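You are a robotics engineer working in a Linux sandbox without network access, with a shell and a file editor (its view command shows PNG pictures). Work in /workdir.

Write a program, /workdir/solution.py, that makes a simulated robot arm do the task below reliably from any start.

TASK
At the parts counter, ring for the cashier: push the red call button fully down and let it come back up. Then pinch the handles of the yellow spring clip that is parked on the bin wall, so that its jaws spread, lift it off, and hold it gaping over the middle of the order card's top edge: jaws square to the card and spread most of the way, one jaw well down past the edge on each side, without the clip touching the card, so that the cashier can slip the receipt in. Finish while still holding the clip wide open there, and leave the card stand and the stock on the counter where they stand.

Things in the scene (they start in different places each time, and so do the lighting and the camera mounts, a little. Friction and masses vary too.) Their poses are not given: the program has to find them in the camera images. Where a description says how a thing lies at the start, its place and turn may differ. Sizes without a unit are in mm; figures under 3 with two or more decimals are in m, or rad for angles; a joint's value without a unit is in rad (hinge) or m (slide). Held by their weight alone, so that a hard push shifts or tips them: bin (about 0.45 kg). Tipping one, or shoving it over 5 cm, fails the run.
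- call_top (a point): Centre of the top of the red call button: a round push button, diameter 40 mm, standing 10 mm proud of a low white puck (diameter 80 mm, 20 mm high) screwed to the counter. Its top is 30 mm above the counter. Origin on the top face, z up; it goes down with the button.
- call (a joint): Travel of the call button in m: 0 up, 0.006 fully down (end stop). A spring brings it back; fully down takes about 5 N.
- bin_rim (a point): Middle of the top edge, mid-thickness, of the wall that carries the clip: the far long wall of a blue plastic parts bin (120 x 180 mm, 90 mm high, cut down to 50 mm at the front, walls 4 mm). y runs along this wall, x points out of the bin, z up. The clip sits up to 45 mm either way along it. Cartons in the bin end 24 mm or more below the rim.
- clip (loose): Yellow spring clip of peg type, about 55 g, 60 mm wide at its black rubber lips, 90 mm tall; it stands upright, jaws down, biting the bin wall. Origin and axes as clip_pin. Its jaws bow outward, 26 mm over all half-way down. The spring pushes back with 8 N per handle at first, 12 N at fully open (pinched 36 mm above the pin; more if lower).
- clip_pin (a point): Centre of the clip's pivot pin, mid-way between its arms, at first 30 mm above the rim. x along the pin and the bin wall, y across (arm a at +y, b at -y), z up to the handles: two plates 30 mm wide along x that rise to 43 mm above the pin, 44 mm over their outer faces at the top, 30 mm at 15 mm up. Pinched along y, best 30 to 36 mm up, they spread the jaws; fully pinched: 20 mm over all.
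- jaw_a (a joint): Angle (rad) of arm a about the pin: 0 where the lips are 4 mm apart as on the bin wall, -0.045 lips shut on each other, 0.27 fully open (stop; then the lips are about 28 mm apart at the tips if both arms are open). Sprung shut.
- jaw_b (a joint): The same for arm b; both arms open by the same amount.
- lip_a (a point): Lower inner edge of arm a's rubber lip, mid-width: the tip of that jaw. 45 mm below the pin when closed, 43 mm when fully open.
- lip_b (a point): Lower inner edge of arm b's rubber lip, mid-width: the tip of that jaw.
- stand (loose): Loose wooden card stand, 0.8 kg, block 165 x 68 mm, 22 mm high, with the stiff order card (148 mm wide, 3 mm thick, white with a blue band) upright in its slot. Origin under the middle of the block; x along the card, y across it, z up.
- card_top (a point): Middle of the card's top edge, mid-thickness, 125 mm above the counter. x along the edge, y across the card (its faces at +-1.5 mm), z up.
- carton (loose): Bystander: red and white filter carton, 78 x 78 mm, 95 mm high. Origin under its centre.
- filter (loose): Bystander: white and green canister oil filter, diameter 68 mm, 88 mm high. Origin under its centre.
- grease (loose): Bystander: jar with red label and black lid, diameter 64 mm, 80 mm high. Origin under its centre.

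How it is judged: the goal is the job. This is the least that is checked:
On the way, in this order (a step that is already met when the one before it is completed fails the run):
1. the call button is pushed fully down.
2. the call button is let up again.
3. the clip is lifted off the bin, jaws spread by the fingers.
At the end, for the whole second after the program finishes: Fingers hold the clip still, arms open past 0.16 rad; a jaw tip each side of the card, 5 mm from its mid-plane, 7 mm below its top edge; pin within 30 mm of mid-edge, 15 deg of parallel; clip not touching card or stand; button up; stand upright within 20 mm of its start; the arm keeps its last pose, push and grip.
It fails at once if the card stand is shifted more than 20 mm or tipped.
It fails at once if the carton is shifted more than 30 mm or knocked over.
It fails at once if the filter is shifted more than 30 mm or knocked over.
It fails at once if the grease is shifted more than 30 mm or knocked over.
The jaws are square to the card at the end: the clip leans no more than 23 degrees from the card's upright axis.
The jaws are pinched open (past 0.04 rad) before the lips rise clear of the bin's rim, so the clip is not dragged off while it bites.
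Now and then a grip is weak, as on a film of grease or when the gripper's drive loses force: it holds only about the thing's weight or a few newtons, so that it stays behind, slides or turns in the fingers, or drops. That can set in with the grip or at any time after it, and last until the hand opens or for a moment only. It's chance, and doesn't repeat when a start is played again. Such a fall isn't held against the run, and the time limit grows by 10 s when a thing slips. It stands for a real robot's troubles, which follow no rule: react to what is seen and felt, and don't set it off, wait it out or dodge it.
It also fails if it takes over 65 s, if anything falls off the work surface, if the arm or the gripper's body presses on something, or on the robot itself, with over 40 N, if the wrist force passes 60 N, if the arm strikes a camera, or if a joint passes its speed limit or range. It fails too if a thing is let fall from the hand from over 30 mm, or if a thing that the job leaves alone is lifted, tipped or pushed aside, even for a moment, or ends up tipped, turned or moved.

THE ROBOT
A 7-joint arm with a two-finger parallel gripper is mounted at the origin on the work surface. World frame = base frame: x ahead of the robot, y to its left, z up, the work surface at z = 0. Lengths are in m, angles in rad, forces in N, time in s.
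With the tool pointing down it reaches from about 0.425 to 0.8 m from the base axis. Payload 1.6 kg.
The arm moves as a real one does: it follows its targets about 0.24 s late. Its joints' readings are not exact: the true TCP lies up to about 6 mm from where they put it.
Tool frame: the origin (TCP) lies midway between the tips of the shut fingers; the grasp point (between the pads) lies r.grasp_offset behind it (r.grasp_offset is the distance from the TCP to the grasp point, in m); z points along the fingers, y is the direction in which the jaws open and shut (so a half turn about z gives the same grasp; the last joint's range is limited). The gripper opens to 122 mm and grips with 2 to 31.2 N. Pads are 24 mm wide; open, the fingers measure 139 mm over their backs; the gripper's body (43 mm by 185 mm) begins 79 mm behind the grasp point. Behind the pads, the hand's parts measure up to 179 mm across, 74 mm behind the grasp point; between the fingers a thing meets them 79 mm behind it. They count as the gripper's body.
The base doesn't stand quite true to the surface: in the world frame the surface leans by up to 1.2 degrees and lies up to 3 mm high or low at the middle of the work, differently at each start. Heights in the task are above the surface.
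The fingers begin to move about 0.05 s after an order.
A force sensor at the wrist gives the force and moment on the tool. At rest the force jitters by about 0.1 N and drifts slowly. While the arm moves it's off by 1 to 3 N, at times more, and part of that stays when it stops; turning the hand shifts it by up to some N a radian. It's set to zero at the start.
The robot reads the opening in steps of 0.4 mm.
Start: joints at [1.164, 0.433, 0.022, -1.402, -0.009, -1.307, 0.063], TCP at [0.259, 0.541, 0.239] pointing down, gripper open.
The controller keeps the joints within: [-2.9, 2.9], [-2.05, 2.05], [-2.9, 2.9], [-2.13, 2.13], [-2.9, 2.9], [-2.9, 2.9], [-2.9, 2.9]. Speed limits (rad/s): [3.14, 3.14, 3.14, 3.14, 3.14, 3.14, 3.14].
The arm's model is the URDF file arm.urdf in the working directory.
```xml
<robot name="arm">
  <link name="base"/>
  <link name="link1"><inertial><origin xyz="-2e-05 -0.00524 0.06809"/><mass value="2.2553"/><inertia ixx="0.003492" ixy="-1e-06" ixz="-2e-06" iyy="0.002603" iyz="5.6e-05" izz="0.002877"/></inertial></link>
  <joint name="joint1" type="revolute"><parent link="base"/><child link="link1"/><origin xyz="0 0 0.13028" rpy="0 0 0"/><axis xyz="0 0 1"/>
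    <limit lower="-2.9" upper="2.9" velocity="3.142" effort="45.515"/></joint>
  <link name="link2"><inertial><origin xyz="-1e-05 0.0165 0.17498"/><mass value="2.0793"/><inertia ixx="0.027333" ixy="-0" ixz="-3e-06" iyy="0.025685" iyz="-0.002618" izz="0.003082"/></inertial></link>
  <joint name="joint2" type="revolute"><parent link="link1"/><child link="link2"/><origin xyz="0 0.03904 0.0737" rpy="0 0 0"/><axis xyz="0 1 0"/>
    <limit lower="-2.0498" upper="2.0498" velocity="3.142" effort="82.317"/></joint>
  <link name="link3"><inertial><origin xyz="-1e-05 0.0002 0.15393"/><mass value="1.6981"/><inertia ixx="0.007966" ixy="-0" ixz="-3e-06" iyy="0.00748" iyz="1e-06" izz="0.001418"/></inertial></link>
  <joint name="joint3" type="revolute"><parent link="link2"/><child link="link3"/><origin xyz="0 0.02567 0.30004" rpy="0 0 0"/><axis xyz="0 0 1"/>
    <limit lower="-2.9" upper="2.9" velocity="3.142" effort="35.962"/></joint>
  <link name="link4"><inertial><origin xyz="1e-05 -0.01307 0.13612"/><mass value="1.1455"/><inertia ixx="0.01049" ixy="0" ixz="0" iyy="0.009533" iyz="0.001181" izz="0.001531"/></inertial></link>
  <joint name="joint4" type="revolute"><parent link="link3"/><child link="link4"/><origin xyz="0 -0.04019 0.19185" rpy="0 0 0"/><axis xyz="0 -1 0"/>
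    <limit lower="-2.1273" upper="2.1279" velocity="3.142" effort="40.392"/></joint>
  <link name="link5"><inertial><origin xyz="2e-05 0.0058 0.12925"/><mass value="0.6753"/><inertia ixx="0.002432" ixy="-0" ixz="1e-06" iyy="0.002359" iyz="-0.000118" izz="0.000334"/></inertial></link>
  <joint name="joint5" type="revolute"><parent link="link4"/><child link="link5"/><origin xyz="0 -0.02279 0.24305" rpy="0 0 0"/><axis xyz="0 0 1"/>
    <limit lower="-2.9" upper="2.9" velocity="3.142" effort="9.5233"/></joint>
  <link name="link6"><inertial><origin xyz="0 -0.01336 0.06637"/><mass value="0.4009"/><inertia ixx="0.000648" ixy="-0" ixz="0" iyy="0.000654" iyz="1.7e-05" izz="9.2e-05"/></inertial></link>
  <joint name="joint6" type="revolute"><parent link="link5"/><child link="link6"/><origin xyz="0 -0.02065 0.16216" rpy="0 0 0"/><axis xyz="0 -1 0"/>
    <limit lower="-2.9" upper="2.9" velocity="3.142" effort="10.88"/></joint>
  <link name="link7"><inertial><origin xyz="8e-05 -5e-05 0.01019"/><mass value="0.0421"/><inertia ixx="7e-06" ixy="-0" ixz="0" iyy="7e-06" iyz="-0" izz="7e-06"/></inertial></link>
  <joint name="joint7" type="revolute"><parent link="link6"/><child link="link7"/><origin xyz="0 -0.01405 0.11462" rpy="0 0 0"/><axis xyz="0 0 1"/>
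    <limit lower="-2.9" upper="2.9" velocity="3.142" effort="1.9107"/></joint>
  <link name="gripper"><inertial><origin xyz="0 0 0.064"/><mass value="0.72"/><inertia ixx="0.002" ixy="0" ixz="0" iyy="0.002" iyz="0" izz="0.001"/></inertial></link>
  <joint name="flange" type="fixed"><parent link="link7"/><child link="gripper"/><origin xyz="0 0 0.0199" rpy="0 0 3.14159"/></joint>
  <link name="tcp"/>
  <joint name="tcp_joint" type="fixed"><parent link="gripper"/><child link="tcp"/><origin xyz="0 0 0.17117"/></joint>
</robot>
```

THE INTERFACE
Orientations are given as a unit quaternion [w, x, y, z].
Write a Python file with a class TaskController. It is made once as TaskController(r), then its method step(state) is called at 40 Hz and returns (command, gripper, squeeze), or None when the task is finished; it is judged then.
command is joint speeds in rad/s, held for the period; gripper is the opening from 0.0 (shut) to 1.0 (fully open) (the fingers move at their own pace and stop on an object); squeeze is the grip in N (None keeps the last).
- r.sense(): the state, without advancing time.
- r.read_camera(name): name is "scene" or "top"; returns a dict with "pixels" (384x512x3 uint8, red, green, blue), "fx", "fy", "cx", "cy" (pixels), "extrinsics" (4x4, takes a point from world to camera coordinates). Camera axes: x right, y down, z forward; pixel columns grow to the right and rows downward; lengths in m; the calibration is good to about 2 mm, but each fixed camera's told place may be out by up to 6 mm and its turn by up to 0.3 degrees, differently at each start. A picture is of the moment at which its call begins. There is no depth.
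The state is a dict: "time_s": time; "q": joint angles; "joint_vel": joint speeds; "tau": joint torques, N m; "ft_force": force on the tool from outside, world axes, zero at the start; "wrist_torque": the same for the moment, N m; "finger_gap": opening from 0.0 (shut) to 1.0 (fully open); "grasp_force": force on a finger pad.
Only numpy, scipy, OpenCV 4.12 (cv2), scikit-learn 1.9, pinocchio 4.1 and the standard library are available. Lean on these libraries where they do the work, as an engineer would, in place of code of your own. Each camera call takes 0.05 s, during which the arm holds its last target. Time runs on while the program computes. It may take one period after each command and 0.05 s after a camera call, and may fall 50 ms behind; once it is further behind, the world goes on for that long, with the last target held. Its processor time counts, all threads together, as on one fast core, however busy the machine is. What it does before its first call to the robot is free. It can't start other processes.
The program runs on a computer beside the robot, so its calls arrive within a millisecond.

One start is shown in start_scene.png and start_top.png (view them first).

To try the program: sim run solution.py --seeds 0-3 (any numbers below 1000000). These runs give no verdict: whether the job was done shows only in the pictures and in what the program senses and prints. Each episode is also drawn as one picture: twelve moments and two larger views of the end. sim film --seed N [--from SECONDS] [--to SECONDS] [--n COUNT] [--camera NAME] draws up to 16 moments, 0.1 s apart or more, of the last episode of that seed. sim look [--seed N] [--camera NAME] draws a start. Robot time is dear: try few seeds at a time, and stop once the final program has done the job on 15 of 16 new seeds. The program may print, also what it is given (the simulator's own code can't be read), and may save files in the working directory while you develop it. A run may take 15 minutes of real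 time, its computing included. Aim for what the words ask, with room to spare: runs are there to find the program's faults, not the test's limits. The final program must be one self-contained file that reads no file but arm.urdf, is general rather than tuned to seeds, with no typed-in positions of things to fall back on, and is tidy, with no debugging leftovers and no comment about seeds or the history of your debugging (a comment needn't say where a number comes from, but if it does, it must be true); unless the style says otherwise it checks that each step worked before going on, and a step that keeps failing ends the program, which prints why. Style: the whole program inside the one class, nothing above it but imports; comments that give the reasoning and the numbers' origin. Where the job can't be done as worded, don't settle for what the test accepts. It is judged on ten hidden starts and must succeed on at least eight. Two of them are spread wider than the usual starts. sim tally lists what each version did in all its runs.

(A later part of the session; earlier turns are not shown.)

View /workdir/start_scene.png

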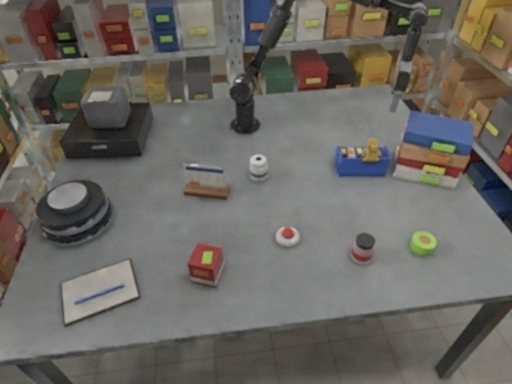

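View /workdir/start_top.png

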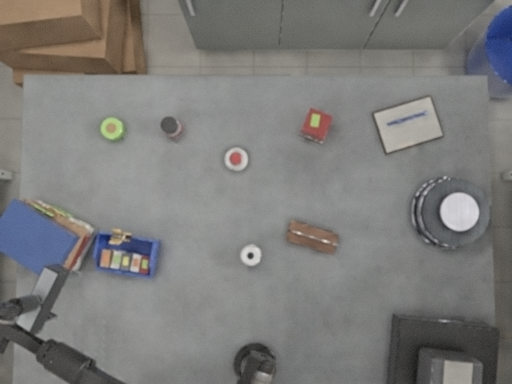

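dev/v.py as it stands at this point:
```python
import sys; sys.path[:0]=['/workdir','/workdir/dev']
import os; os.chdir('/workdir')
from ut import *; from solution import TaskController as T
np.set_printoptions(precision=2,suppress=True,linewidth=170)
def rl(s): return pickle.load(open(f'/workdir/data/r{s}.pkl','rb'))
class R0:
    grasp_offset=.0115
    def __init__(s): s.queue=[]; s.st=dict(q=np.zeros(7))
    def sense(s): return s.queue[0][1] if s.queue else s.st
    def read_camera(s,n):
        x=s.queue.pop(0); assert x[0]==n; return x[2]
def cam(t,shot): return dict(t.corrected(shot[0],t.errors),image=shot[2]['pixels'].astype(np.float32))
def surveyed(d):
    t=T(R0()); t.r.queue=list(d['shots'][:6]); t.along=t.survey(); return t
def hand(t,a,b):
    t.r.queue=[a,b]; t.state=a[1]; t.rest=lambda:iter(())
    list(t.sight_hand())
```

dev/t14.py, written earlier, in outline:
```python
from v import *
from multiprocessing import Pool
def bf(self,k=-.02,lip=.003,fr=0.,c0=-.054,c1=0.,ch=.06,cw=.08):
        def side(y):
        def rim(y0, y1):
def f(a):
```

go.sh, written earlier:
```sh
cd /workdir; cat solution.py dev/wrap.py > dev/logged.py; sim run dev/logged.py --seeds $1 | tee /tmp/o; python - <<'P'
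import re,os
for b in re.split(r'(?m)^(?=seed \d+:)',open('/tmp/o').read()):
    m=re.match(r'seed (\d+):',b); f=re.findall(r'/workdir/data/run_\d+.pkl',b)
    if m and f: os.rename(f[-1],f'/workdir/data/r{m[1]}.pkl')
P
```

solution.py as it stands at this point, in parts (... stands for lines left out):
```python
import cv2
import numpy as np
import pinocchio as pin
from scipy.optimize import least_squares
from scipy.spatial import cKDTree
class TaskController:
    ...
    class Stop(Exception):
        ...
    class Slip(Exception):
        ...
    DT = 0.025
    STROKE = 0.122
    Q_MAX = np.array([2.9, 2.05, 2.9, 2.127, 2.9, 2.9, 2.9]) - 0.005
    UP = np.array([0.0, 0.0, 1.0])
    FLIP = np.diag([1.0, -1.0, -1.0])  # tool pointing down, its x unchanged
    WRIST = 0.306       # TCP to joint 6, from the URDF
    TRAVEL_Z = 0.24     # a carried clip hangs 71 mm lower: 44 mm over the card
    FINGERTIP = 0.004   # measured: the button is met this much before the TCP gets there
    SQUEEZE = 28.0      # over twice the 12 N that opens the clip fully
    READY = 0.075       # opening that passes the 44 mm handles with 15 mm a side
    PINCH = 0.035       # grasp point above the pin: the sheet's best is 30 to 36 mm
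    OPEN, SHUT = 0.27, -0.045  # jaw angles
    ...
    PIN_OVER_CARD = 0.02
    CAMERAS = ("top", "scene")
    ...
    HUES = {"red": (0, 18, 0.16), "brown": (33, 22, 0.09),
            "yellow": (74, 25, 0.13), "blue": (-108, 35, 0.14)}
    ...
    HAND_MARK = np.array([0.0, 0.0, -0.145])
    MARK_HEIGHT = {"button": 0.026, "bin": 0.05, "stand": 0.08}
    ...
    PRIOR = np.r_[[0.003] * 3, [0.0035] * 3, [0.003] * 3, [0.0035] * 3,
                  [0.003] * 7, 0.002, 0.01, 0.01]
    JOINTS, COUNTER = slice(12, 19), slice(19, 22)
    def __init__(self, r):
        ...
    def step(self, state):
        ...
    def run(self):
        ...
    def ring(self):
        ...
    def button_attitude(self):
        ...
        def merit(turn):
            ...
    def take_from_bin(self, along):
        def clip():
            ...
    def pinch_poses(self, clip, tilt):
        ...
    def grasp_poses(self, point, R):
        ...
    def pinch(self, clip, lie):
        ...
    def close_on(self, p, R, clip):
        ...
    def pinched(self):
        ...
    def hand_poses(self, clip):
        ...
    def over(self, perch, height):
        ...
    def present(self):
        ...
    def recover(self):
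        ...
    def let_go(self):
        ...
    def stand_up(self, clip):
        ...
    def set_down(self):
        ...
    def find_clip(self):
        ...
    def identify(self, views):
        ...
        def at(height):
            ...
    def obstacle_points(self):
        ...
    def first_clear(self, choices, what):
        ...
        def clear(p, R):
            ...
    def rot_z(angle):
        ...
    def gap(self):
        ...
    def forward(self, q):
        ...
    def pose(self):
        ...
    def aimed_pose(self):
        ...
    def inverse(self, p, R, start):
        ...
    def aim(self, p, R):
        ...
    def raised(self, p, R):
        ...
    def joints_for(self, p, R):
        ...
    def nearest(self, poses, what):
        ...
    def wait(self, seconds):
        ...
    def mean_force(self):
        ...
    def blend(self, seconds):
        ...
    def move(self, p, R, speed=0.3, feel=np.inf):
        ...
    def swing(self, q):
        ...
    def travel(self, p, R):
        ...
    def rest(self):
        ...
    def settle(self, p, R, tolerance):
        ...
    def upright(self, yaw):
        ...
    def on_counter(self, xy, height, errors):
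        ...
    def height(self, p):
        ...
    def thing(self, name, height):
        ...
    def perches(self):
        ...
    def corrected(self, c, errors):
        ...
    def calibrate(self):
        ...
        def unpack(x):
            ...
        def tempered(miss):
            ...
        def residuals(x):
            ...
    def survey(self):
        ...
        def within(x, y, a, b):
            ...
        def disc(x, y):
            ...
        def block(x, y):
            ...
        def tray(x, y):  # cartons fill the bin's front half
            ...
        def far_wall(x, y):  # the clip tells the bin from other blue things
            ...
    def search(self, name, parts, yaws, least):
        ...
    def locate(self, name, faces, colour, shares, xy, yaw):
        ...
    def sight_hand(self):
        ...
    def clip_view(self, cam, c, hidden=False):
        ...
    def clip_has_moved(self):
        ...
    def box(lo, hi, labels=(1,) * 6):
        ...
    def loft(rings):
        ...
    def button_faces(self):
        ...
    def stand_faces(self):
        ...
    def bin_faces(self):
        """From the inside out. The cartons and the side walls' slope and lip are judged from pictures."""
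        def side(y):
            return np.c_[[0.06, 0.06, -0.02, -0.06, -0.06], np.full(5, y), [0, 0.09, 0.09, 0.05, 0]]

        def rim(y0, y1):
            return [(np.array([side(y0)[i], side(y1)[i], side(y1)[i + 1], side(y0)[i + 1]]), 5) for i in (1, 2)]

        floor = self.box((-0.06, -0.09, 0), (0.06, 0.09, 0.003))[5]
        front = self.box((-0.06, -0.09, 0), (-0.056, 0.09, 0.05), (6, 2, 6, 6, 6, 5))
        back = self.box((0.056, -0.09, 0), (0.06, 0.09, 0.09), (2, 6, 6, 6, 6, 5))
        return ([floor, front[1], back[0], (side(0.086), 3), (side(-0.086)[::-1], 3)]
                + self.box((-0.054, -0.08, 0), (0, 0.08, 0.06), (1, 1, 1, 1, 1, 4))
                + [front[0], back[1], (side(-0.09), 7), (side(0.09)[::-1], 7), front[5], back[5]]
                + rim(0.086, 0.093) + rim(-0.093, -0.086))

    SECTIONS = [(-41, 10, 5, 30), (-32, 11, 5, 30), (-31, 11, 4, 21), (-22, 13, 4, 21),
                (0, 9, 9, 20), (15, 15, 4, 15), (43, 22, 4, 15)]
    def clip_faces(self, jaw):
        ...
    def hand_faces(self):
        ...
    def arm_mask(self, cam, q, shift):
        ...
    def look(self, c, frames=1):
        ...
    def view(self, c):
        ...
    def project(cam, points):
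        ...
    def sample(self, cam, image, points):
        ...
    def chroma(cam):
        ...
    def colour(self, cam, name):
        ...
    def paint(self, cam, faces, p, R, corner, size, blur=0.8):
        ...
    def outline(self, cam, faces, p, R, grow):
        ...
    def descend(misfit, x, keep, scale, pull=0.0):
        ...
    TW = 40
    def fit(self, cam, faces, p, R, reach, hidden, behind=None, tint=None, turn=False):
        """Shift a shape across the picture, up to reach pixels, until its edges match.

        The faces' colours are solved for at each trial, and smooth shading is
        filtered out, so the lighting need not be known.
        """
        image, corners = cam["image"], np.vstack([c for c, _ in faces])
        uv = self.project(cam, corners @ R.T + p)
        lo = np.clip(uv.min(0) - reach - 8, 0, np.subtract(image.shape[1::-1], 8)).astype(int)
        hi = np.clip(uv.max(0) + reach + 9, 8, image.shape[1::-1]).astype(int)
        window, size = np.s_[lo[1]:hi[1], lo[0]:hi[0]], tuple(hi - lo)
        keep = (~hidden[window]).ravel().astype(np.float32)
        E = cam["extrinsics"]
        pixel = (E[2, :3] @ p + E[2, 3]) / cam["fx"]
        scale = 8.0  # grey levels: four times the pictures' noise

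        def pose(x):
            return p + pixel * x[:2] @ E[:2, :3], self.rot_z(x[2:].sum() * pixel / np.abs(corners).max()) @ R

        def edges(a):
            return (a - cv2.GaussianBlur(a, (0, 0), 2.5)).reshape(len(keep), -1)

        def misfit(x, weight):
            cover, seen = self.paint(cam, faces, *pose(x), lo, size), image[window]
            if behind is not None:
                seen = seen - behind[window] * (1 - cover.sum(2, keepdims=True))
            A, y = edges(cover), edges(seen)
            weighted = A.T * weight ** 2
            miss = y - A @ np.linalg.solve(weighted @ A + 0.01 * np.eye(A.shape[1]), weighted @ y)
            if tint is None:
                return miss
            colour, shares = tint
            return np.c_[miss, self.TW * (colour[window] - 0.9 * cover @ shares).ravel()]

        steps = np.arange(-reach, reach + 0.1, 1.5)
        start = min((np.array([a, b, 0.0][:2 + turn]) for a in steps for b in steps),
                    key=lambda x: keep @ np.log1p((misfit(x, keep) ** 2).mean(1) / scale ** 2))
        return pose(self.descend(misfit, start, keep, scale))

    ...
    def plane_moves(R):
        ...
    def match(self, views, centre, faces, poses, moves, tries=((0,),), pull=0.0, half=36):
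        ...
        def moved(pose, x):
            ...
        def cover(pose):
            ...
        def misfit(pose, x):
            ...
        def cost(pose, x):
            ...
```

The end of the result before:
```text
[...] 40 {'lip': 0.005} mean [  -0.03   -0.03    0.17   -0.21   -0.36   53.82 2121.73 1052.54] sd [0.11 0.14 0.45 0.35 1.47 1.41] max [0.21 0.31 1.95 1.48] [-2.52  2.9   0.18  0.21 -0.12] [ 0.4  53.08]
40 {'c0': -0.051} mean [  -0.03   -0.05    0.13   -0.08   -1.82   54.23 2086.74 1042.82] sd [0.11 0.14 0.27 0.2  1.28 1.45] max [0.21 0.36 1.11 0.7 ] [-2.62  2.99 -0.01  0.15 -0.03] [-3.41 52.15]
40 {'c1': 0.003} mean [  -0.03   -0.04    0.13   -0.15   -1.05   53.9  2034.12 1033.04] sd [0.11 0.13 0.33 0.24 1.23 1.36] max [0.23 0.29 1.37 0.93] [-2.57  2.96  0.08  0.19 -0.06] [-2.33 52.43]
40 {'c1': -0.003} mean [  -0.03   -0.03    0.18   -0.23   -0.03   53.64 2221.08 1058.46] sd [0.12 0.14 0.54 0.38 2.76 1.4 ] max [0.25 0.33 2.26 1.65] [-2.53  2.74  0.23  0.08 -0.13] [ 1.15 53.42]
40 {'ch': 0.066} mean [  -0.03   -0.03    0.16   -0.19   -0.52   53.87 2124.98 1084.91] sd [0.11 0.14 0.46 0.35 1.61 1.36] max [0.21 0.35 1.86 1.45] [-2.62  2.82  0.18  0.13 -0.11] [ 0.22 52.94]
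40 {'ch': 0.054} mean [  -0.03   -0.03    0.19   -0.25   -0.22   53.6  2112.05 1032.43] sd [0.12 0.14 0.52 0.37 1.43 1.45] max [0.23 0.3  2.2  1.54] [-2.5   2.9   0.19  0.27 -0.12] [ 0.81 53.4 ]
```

```bash
cd /workdir/dev; OMP_NUM_THREADS=1 python t14.py "[(tw,dict(dict(c0=-.051,c1=.003,fr=.003,ch=.056),**k)) for tw,k in [(40,{}),(60,{}),(60,dict(c0=-.049)),(60,dict(c0=-.053)),(60,dict(c1=.006)),(60,dict(fr=0)),(60,dict(fr=.005)),(60,dict(cw=.077)),(60,dict(cw=.083)),(60,dict(k=-.012))]]"; python - <<'E'
from v import *
for s in list(range(13))+list(range(20,28)):
    L=rl(s)['log'];i0=[i for i,l in enumerate(L) if l[0]['grasp_force']>5 and l[0]['finger_gap']>.1][0]
    g=[l[0]['finger_gap']*122 for l in L[i0-15:i0+1] if l[0]['grasp_force']>.03][0]
    print(s,round(g,1),end='; ')
E
```

```text
40 {'c0': -0.051, 'c1': 0.003, 'fr': 0.003, 'ch': 0.056} mean [  -0.03   -0.05    0.1    -0.1    -1.9    54.1  1924.95 1042.57] sd [0.11 0.14 0.24 0.18 1.59 1.53] max [0.23 0.35 0.82 0.48] [-2.53  3.15 -0.05  0.19 -0.01] [-4.72 52.06]
60 {'c0': -0.051, 'c1': 0.003, 'fr': 0.003, 'ch': 0.056} mean [  -0.04   -0.07    0.06   -0.07   -1.97   54.33 2210.99 1229.47] sd [0.11 0.15 0.24 0.18 1.62 1.62] max [0.21 0.42 0.73 0.44] [-2.47  3.23 -0.14  0.28  0.04] [-4.83 52.12]
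60 {'c0': -0.049, 'c1': 0.003, 'fr': 0.003, 'ch': 0.056} mean [  -0.04   -0.08    0.04   -0.03   -2.62   54.61 2270.95 1232.07] sd [0.11 0.15 0.21 0.17 1.69 1.63] max [0.22 0.45 0.6  0.34] [-2.51  3.3  -0.25  0.24  0.08] [-5.62 52.33]
60 {'c0': -0.053, 'c1': 0.003, 'fr': 0.003, 'ch': 0.056} mean [  -0.05   -0.06    0.1    -0.11   -1.31   54.09 2220.13 1231.52] sd [0.11 0.15 0.28 0.2  1.56 1.58] max [0.21 0.39 1.01 0.59] [-2.47  3.18 -0.05  0.31  0.02] [-3.66 52.17]
60 {'c0': -0.051, 'c1': 0.006, 'fr': 0.003, 'ch': 0.056} mean [  -0.04   -0.08    0.06   -0.04   -2.41   54.5  2136.73 1229.89] sd [0.11 0.15 0.19 0.17 1.71 1.65] max [0.21 0.43 0.56 0.36] [-2.52  3.29 -0.21  0.27  0.08] [-5.83 52.16]
60 {'c0': -0.051, 'c1': 0.003, 'fr': 0, 'ch': 0.056} mean [  -0.04   -0.07    0.07   -0.06   -2.13   54.34 2282.37 1212.52] sd [0.11 0.15 0.23 0.18 1.59 1.61] max [0.21 0.42 0.73 0.42] [-2.47  3.24 -0.16  0.27  0.03] [-5.01 51.96]
60 {'c0': -0.051, 'c1': 0.003, 'fr': 0.005, 'ch': 0.056} mean [  -0.04   -0.07    0.06   -0.07   -1.71   54.31 2186.28 1245.49] sd [0.11 0.15 0.25 0.18 1.56 1.63] max [0.21 0.42 0.74 0.46] [-2.5   3.21 -0.13  0.29  0.05] [-4.2  51.94]
60 {'c0': -0.051, 'c1': 0.003, 'fr': 0.003, 'ch': 0.056, 'cw': 0.077} mean [  -0.04   -0.07    0.04   -0.07   -1.89   54.3  2181.22 1228.05] sd [0.11 0.15 0.26 0.18 1.6  1.62] max [0.21 0.42 0.78 0.46] [-2.5   3.21 -0.14  0.26  0.04] [-4.63 52.17]
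60 {'c0': -0.051, 'c1': 0.003, 'fr': 0.003, 'ch': 0.056, 'cw': 0.083} mean [  -0.04   -0.07    0.03   -0.06   -2.06   54.39 2275.42 1239.51] sd [0.11 0.15 0.21 0.18 1.63 1.62] max [0.2  0.45 0.63 0.43] [-2.49  3.26 -0.15  0.2   0.04] [-4.91 51.83]
60 {'c0': -0.051, 'c1': 0.003, 'fr': 0.003, 'ch': 0.056, 'k': -0.012} mean [  -0.04   -0.07    0.06   -0.08   -1.99   54.28 2211.11 1223.73] sd [0.11 0.15 0.24 0.18 1.62 1.6 ] max [0.22 0.4  0.73 0.46] [-2.45  3.23 -0.11  0.27  0.04] [-4.77 52.1 ]
0 43.8; 1 45.4; 2 50.3; 3 48.4; 4 50.3; 5 48.4; 6 45.4; 7 56.4; 8 45.4; 9 50.3; 10 43.8; 11 43.8; 12 54.1; 20 50.3; 21 45.4; 22 52.2; 23 56.4; 24 54.1; 25 54.1; 26 48.4; 27 48.4;
```

```bash
cd /workdir/dev; cat > t15.py <<'E'
from t14 import *
if __name__=='__main__':
    with Pool(4) as P: o=P.map(f,[(s,60,dict(c0=-.051,c1=.006,fr=.003,ch=.056,cw=.078)) for s in seeds])
    for s,r in zip(seeds,o):
        d=rl(s);L=d['log'];i0=[i for i,l in enumerate(L) if l[0]['grasp_force']>5 and l[0]['finger_gap']>.1][0]
        g=[l[0]['finger_gap']*122 for l in L[i0-15:i0+1] if l[0]['grasp_force']>.03][0]
        y=d['yaws']['bin'];u=-np.array([np.cos(y),np.sin(y),0]);F=np.array([l[0]['ft_force']@u for l in L[i0-16:i0+1]]);F-=F[:3].mean()
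        print(s,'hand offset by new fit %.1f'%r[4],'felt %.1f'%((g-44)/2),'force %.1f'%F[-4:].mean(),r[:4])
E
OMP_NUM_THREADS=1 python t15.py
```

```text
0 hand offset by new fit -1.1 felt -0.1 force -0.2 [-0.01 -0.05  0.01 -0.07]
1 hand offset by new fit -1.8 felt 0.7 force -0.0 [-0.12 -0.11 -0.01  0.05]
2 hand offset by new fit -2.8 felt 3.2 force 0.8 [-0.01 -0.17  0.13 -0.18]
3 hand offset by new fit -0.0 felt 2.2 force 0.0 [ 0.01  0.16  0.02 -0.38]
4 hand offset by new fit -3.5 felt 3.2 force 0.7 [-0.06  0.13 -0.07 -0.27]
5 hand offset by new fit -1.6 felt 2.2 force 0.5 [-0.11 -0.21  0.22  0.09]
6 hand offset by new fit -3.3 felt 0.7 force 0.2 [-0.09 -0.12 -0.06 -0.04]
7 hand offset by new fit -2.0 felt 6.2 force 0.3 [-0.19 -0.19  0.21  0.11]
8 hand offset by new fit -1.7 felt 0.7 force -0.2 [-0.15 -0.14 -0.51 -0.12]
9 hand offset by new fit -5.9 felt 3.2 force 0.5 [-0.04 -0.1   0.1   0.  ]
10 hand offset by new fit -2.1 felt -0.1 force -0.0 [-0.15  0.03  0.06 -0.04]
11 hand offset by new fit -0.6 felt -0.1 force -0.1 [ 0.21 -0.12 -0.25  0.08]
12 hand offset by new fit -2.4 felt 5.1 force 0.6 [ 0.03 -0.24  0.21  0.14]
20 hand offset by new fit -1.2 felt 3.2 force 0.7 [0.15 0.18 0.04 0.24]
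21 hand offset by new fit -2.3 felt 0.7 force -0.0 [-0.16 -0.13  0.07 -0.27]
22 hand offset by new fit 1.5 felt 4.1 force 0.5 [-0.19 -0.06 -0.03 -0.08]
23 hand offset by new fit -3.2 felt 6.2 force 0.6 [ 0.1  -0.19  0.06  0.08]
24 hand offset by new fit -4.4 felt 5.1 force 0.7 [-0.09  0.   -0.05 -0.14]
25 hand offset by new fit -5.5 felt 5.1 force 0.6 [ 0.02  0.11  0.64 -0.35]
26 hand offset by new fit -3.9 felt 2.2 force 0.4 [-0.1   0.1   0.18 -0.05]
27 hand offset by new fit -1.6 felt 2.2 force 0.5 [ 0.1  -0.43  0.19  0.22]
```

```bash
cd /workdir; python - <<'E'
s=open('solution.py').read()
def rep(a,b):
    global s
    assert a in s,a
    s=s.replace(a,b)
rep('TW = 40\n\n    def fit','def fit')
rep('''            return np.c_[miss, self.TW * (colour''','''            return np.c_[miss, 50 * (colour''')
rep('''        filtered out, so the lighting need not be known.
''','''        filtered out, so the lighting need not be known. behind is the picture
        without the shape. tint is a colour map and the labels that must show that
        colour, which keeps a thin rim from being matched to the counter beside it.
''')
rep('front = self.box((-0.06, -0.09, 0)','front = self.box((-0.063, -0.09, 0)')
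rep('self.box((-0.054, -0.08, 0), (0, 0.08, 0.06)','self.box((-0.051, -0.078, 0), (0.006, 0.078, 0.056)')
rep("The cartons and the side walls' slope and lip are judged from pictures.","The cartons, the lips and the sides' slope are measured from pictures.")
open('solution.py','w').write(s)
E
cat > dev/fault.py <<'E'
_B3=TaskController
class TaskController(_B3):
    t0=None; over=False
    def step(s,st):
        out=super().step(st)
        if out is None: return None
        v,g,f=out; now=st['time_s']
        if s.t0 is None and s.held_gap is not None and WHEN(s): s.t0=now; print('FAULT',KIND,round(now,1),s.pose()[0])
        if s.t0 is not None and not s.over:
            if KIND=='blip': f=4; s.over=now>s.t0+.3
            if KIND=='weak': f=4; s.over=s.opening>.055
            if KIND=='drop':
                if now<s.t0+.3: g=.6
                else: s.over=True
        return v,g,f
    def identify(s,views):
        o=super().identify(views); print('found',round(s.state['time_s'],1),o[0],o[1].translation,pin.rpy.matrixToRpy(o[1].rotation),round(o[2],2)); return o
def mid(s):
    p=s.pose()[0]; P=s.perches(); a,b=[np.linalg.norm((P[k].translation-p)[:2]) for k in('bin','card')]; return a>b*.9
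def low(s): return np.linalg.norm(s.perches()['card'].translation-s.pose()[0])<.056
def early(s): return True
E
cat > dev/f.sh <<'E'
(cat /workdir/dev/fault.py; echo "KIND='$2'; WHEN=$3") > /tmp/f_$1.py; bash /workdir/dev/go.sh $1 /tmp/f_$1.py | grep -v 'data/run'
E
bash dev/f.sh 30 weak mid; bash dev/f.sh 31-32 drop mid;  bash dev/f.sh 33 drop early
```

```text
seed 30: ran (24.46 s, 3.41 s of it while the program computed)
  peaks (forces smoothed over 0.04 s; joint_speed as a share of its limit): {'wrist_N': 12.68, 'joint_speed': 0.39}
  printed:
    held -1.6 0.6 0.84
    Traceback (most recent call last):
      File "/workdir/dev/logged.py", line 1024, in step
        try: out=super().step(st)
                 ~~~~~~~~~~~~^^^^
      File "/workdir/dev/logged.py", line 994, in step
        out=super().step(st)
      File "/workdir/dev/logged.py", line 85, in step
        q = next(self.job)
      File "/workdir/dev/logged.py", line 113, in run
        yield from self.present()
      File "/workdir/dev/logged.py", line 249, in present
        yield from self.travel(*self.over(self.perches()["card"], 0.06))
                                ~~~~~~~~~^^^^^^^^^^^^^^^^^^^^^^^^^^^^^^
    TypeError: 'bool' object is not callable
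    
seed 30 drawn, picture: /workdir/pics/film_35_30.png
1 run
seed 31: ran (23.97 s, 3.27 s of it while the program computed)
  peaks (forces smoothed over 0.04 s; joint_speed as a share of its limit): {'wrist_N': 14.24, 'joint_speed': 0.37}
  printed:
    held -2.9 0.7 0.85
    Traceback (most recent call last):
      File "/workdir/dev/logged.py", line 1024, in step
        try: out=super().step(st)
                 ~~~~~~~~~~~~^^^^
      File "/workdir/dev/logged.py", line 994, in step
        out=super().step(st)
      File "/workdir/dev/logged.py", line 85, in step
        q = next(self.job)
      File "/workdir/dev/logged.py", line 113, in run
        yield from self.present()
      File "/workdir/dev/logged.py", line 249, in present
        yield from self.travel(*self.over(self.perches()["card"], 0.06))
                                ~~~~~~~~~^^^^^^^^^^^^^^^^^^^^^^^^^^^^^^
    TypeError: 'bool' object is not callable
    
seed 32: ran (23.62 s, 3.17 s of it while the program computed)
  peaks (forces smoothed over 0.04 s; joint_speed as a share of its limit): {'wrist_N': 12.99, 'joint_speed': 0.35}
  printed:
    held 0.5 0.9 0.94
    Traceback (most recent call last):
      File "/workdir/dev/logged.py", line 1024, in step
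        try: out=super().step(st)
                 ~~~~~~~~~~~~^^^^
      File "/workdir/dev/logged.py", line 994, in step
        out=super().step(st)
      File "/workdir/dev/logged.py", line 85, in step
        q = next(self.job)
      File "/workdir/dev/logged.py", line 113, in run
        yield from self.present()
      File "/workdir/dev/logged.py", line 249, in present
        yield from self.travel(*self.over(self.perches()["card"], 0.06))
                                ~~~~~~~~~^^^^^^^^^^^^^^^^^^^^^^^^^^^^^^
    TypeError: 'bool' object is not callable
    
seed 31 drawn, picture: /workdir/pics/film_37_31.png
seed 32 drawn, picture: /workdir/pics/film_37_32.png
2 run
seed 33: ran (35.18 s, 3.65 s of it while the program computed)
  peaks (forces smoothed over 0.04 s; joint_speed as a share of its limit): {'wrist_N': 12.37, 'joint_speed': 0.51}
  printed:
    FAULT drop 20.9 [ 0.6088 -0.2812  0.1451]
    Slip at 21.0 s: the finger gap went to 24 mm.
    found 26.3 bin [ 0.6093 -0.2806  0.1257] [0.0029 0.0126 1.4721] 0.81
    held 3.9 0.0 0.85
    Traceback (most recent call last):
      File "/workdir/dev/logged.py", line 1024, in step
        try: out=super().step(st)
                 ~~~~~~~~~~~~^^^^
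      File "/workdir/dev/logged.py", line 994, in step
        out=super().step(st)
      File "/workdir/dev/logged.py", line 85, in step
        q = next(self.job)
      File "/workdir/dev/logged.py", line 113, in run
        yield from self.present()
      File "/workdir/dev/logged.py", line 249, in present
        yield from self.travel(*self.over(self.perches()["card"], 0.06))
                                ~~~~~~~~~^^^^^^^^^^^^^^^^^^^^^^^^^^^^^^
    TypeError: 'bool' object is not callable
    
seed 33 drawn, picture: /workdir/pics/film_38_33.png
1 run
```

```bash
cd /workdir; sed -i 's/s\.over\b/s._ended/g; s/; over=False/; _ended=False/' dev/fault.py; bash dev/f.sh 30 weak mid; bash dev/f.sh 31-32 drop mid
```

```text
seed 30: ran (50.8 s, 4.15 s of it while the program computed)
  peaks (forces smoothed over 0.04 s; joint_speed as a share of its limit): {'wrist_N': 12.67, 'joint_speed': 0.49}
  printed:
    held -1.7 0.7 0.85
    FAULT weak 24.8 [0.5859 0.0802 0.2507]
    Slip at 24.9 s: the finger gap went to 37 mm.
    found 35.5 standing [0.6197 0.2187 0.0441] [-0.0066  0.0097  2.044 ] 0.9
    held 3.5 3.2 0.9
    held 4.8 3.7 0.91
    touch 0.31 [ 0.2412  0.0448 20.0353]
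    held 3.3 3.5 0.91
    Done: the clip is held open over the card.
seed 30 drawn, picture: /workdir/pics/film_39_30.png
1 run
seed 31: ran (31.4 s, 3.45 s of it while the program computed)
  peaks (forces smoothed over 0.04 s; joint_speed as a share of its limit): {'wrist_N': 14.18, 'joint_speed': 0.45}
  printed:
    held -3.2 0.5 0.85
    FAULT drop 24.2 [ 0.5972 -0.1735  0.2482]
    Slip at 24.3 s: the finger gap went to 24 mm.
    found 29.7 edge [ 0.4396 -0.3837  0.0228] [ 3.1386  1.3806 -1.418 ] 0.65
    Stopped: the hand has no room at the clip's handles
seed 32: ran (30.87 s, 3.27 s of it while the program computed)
  peaks (forces smoothed over 0.04 s; joint_speed as a share of its limit): {'wrist_N': 12.99, 'joint_speed': 0.37}
  printed:
    held 0.0 0.7 0.94
    FAULT drop 23.7 [0.5252 0.0263 0.2454]
    Slip at 23.8 s: the finger gap went to 24 mm.
    found 29.2 flat [ 0.2061 -0.1006  0.0164] [ 1.3945 -0.0002 -1.6084] 0.95
    Stopped: the hand has no room at the fallen clip
seed 31 drawn, picture: /workdir/pics/film_41_31.png
seed 32 drawn, picture: /workdir/pics/film_41_32.png
2 run
```

View /workdir/pics/film_41_31.png

View /workdir/pics/film_41_32.png

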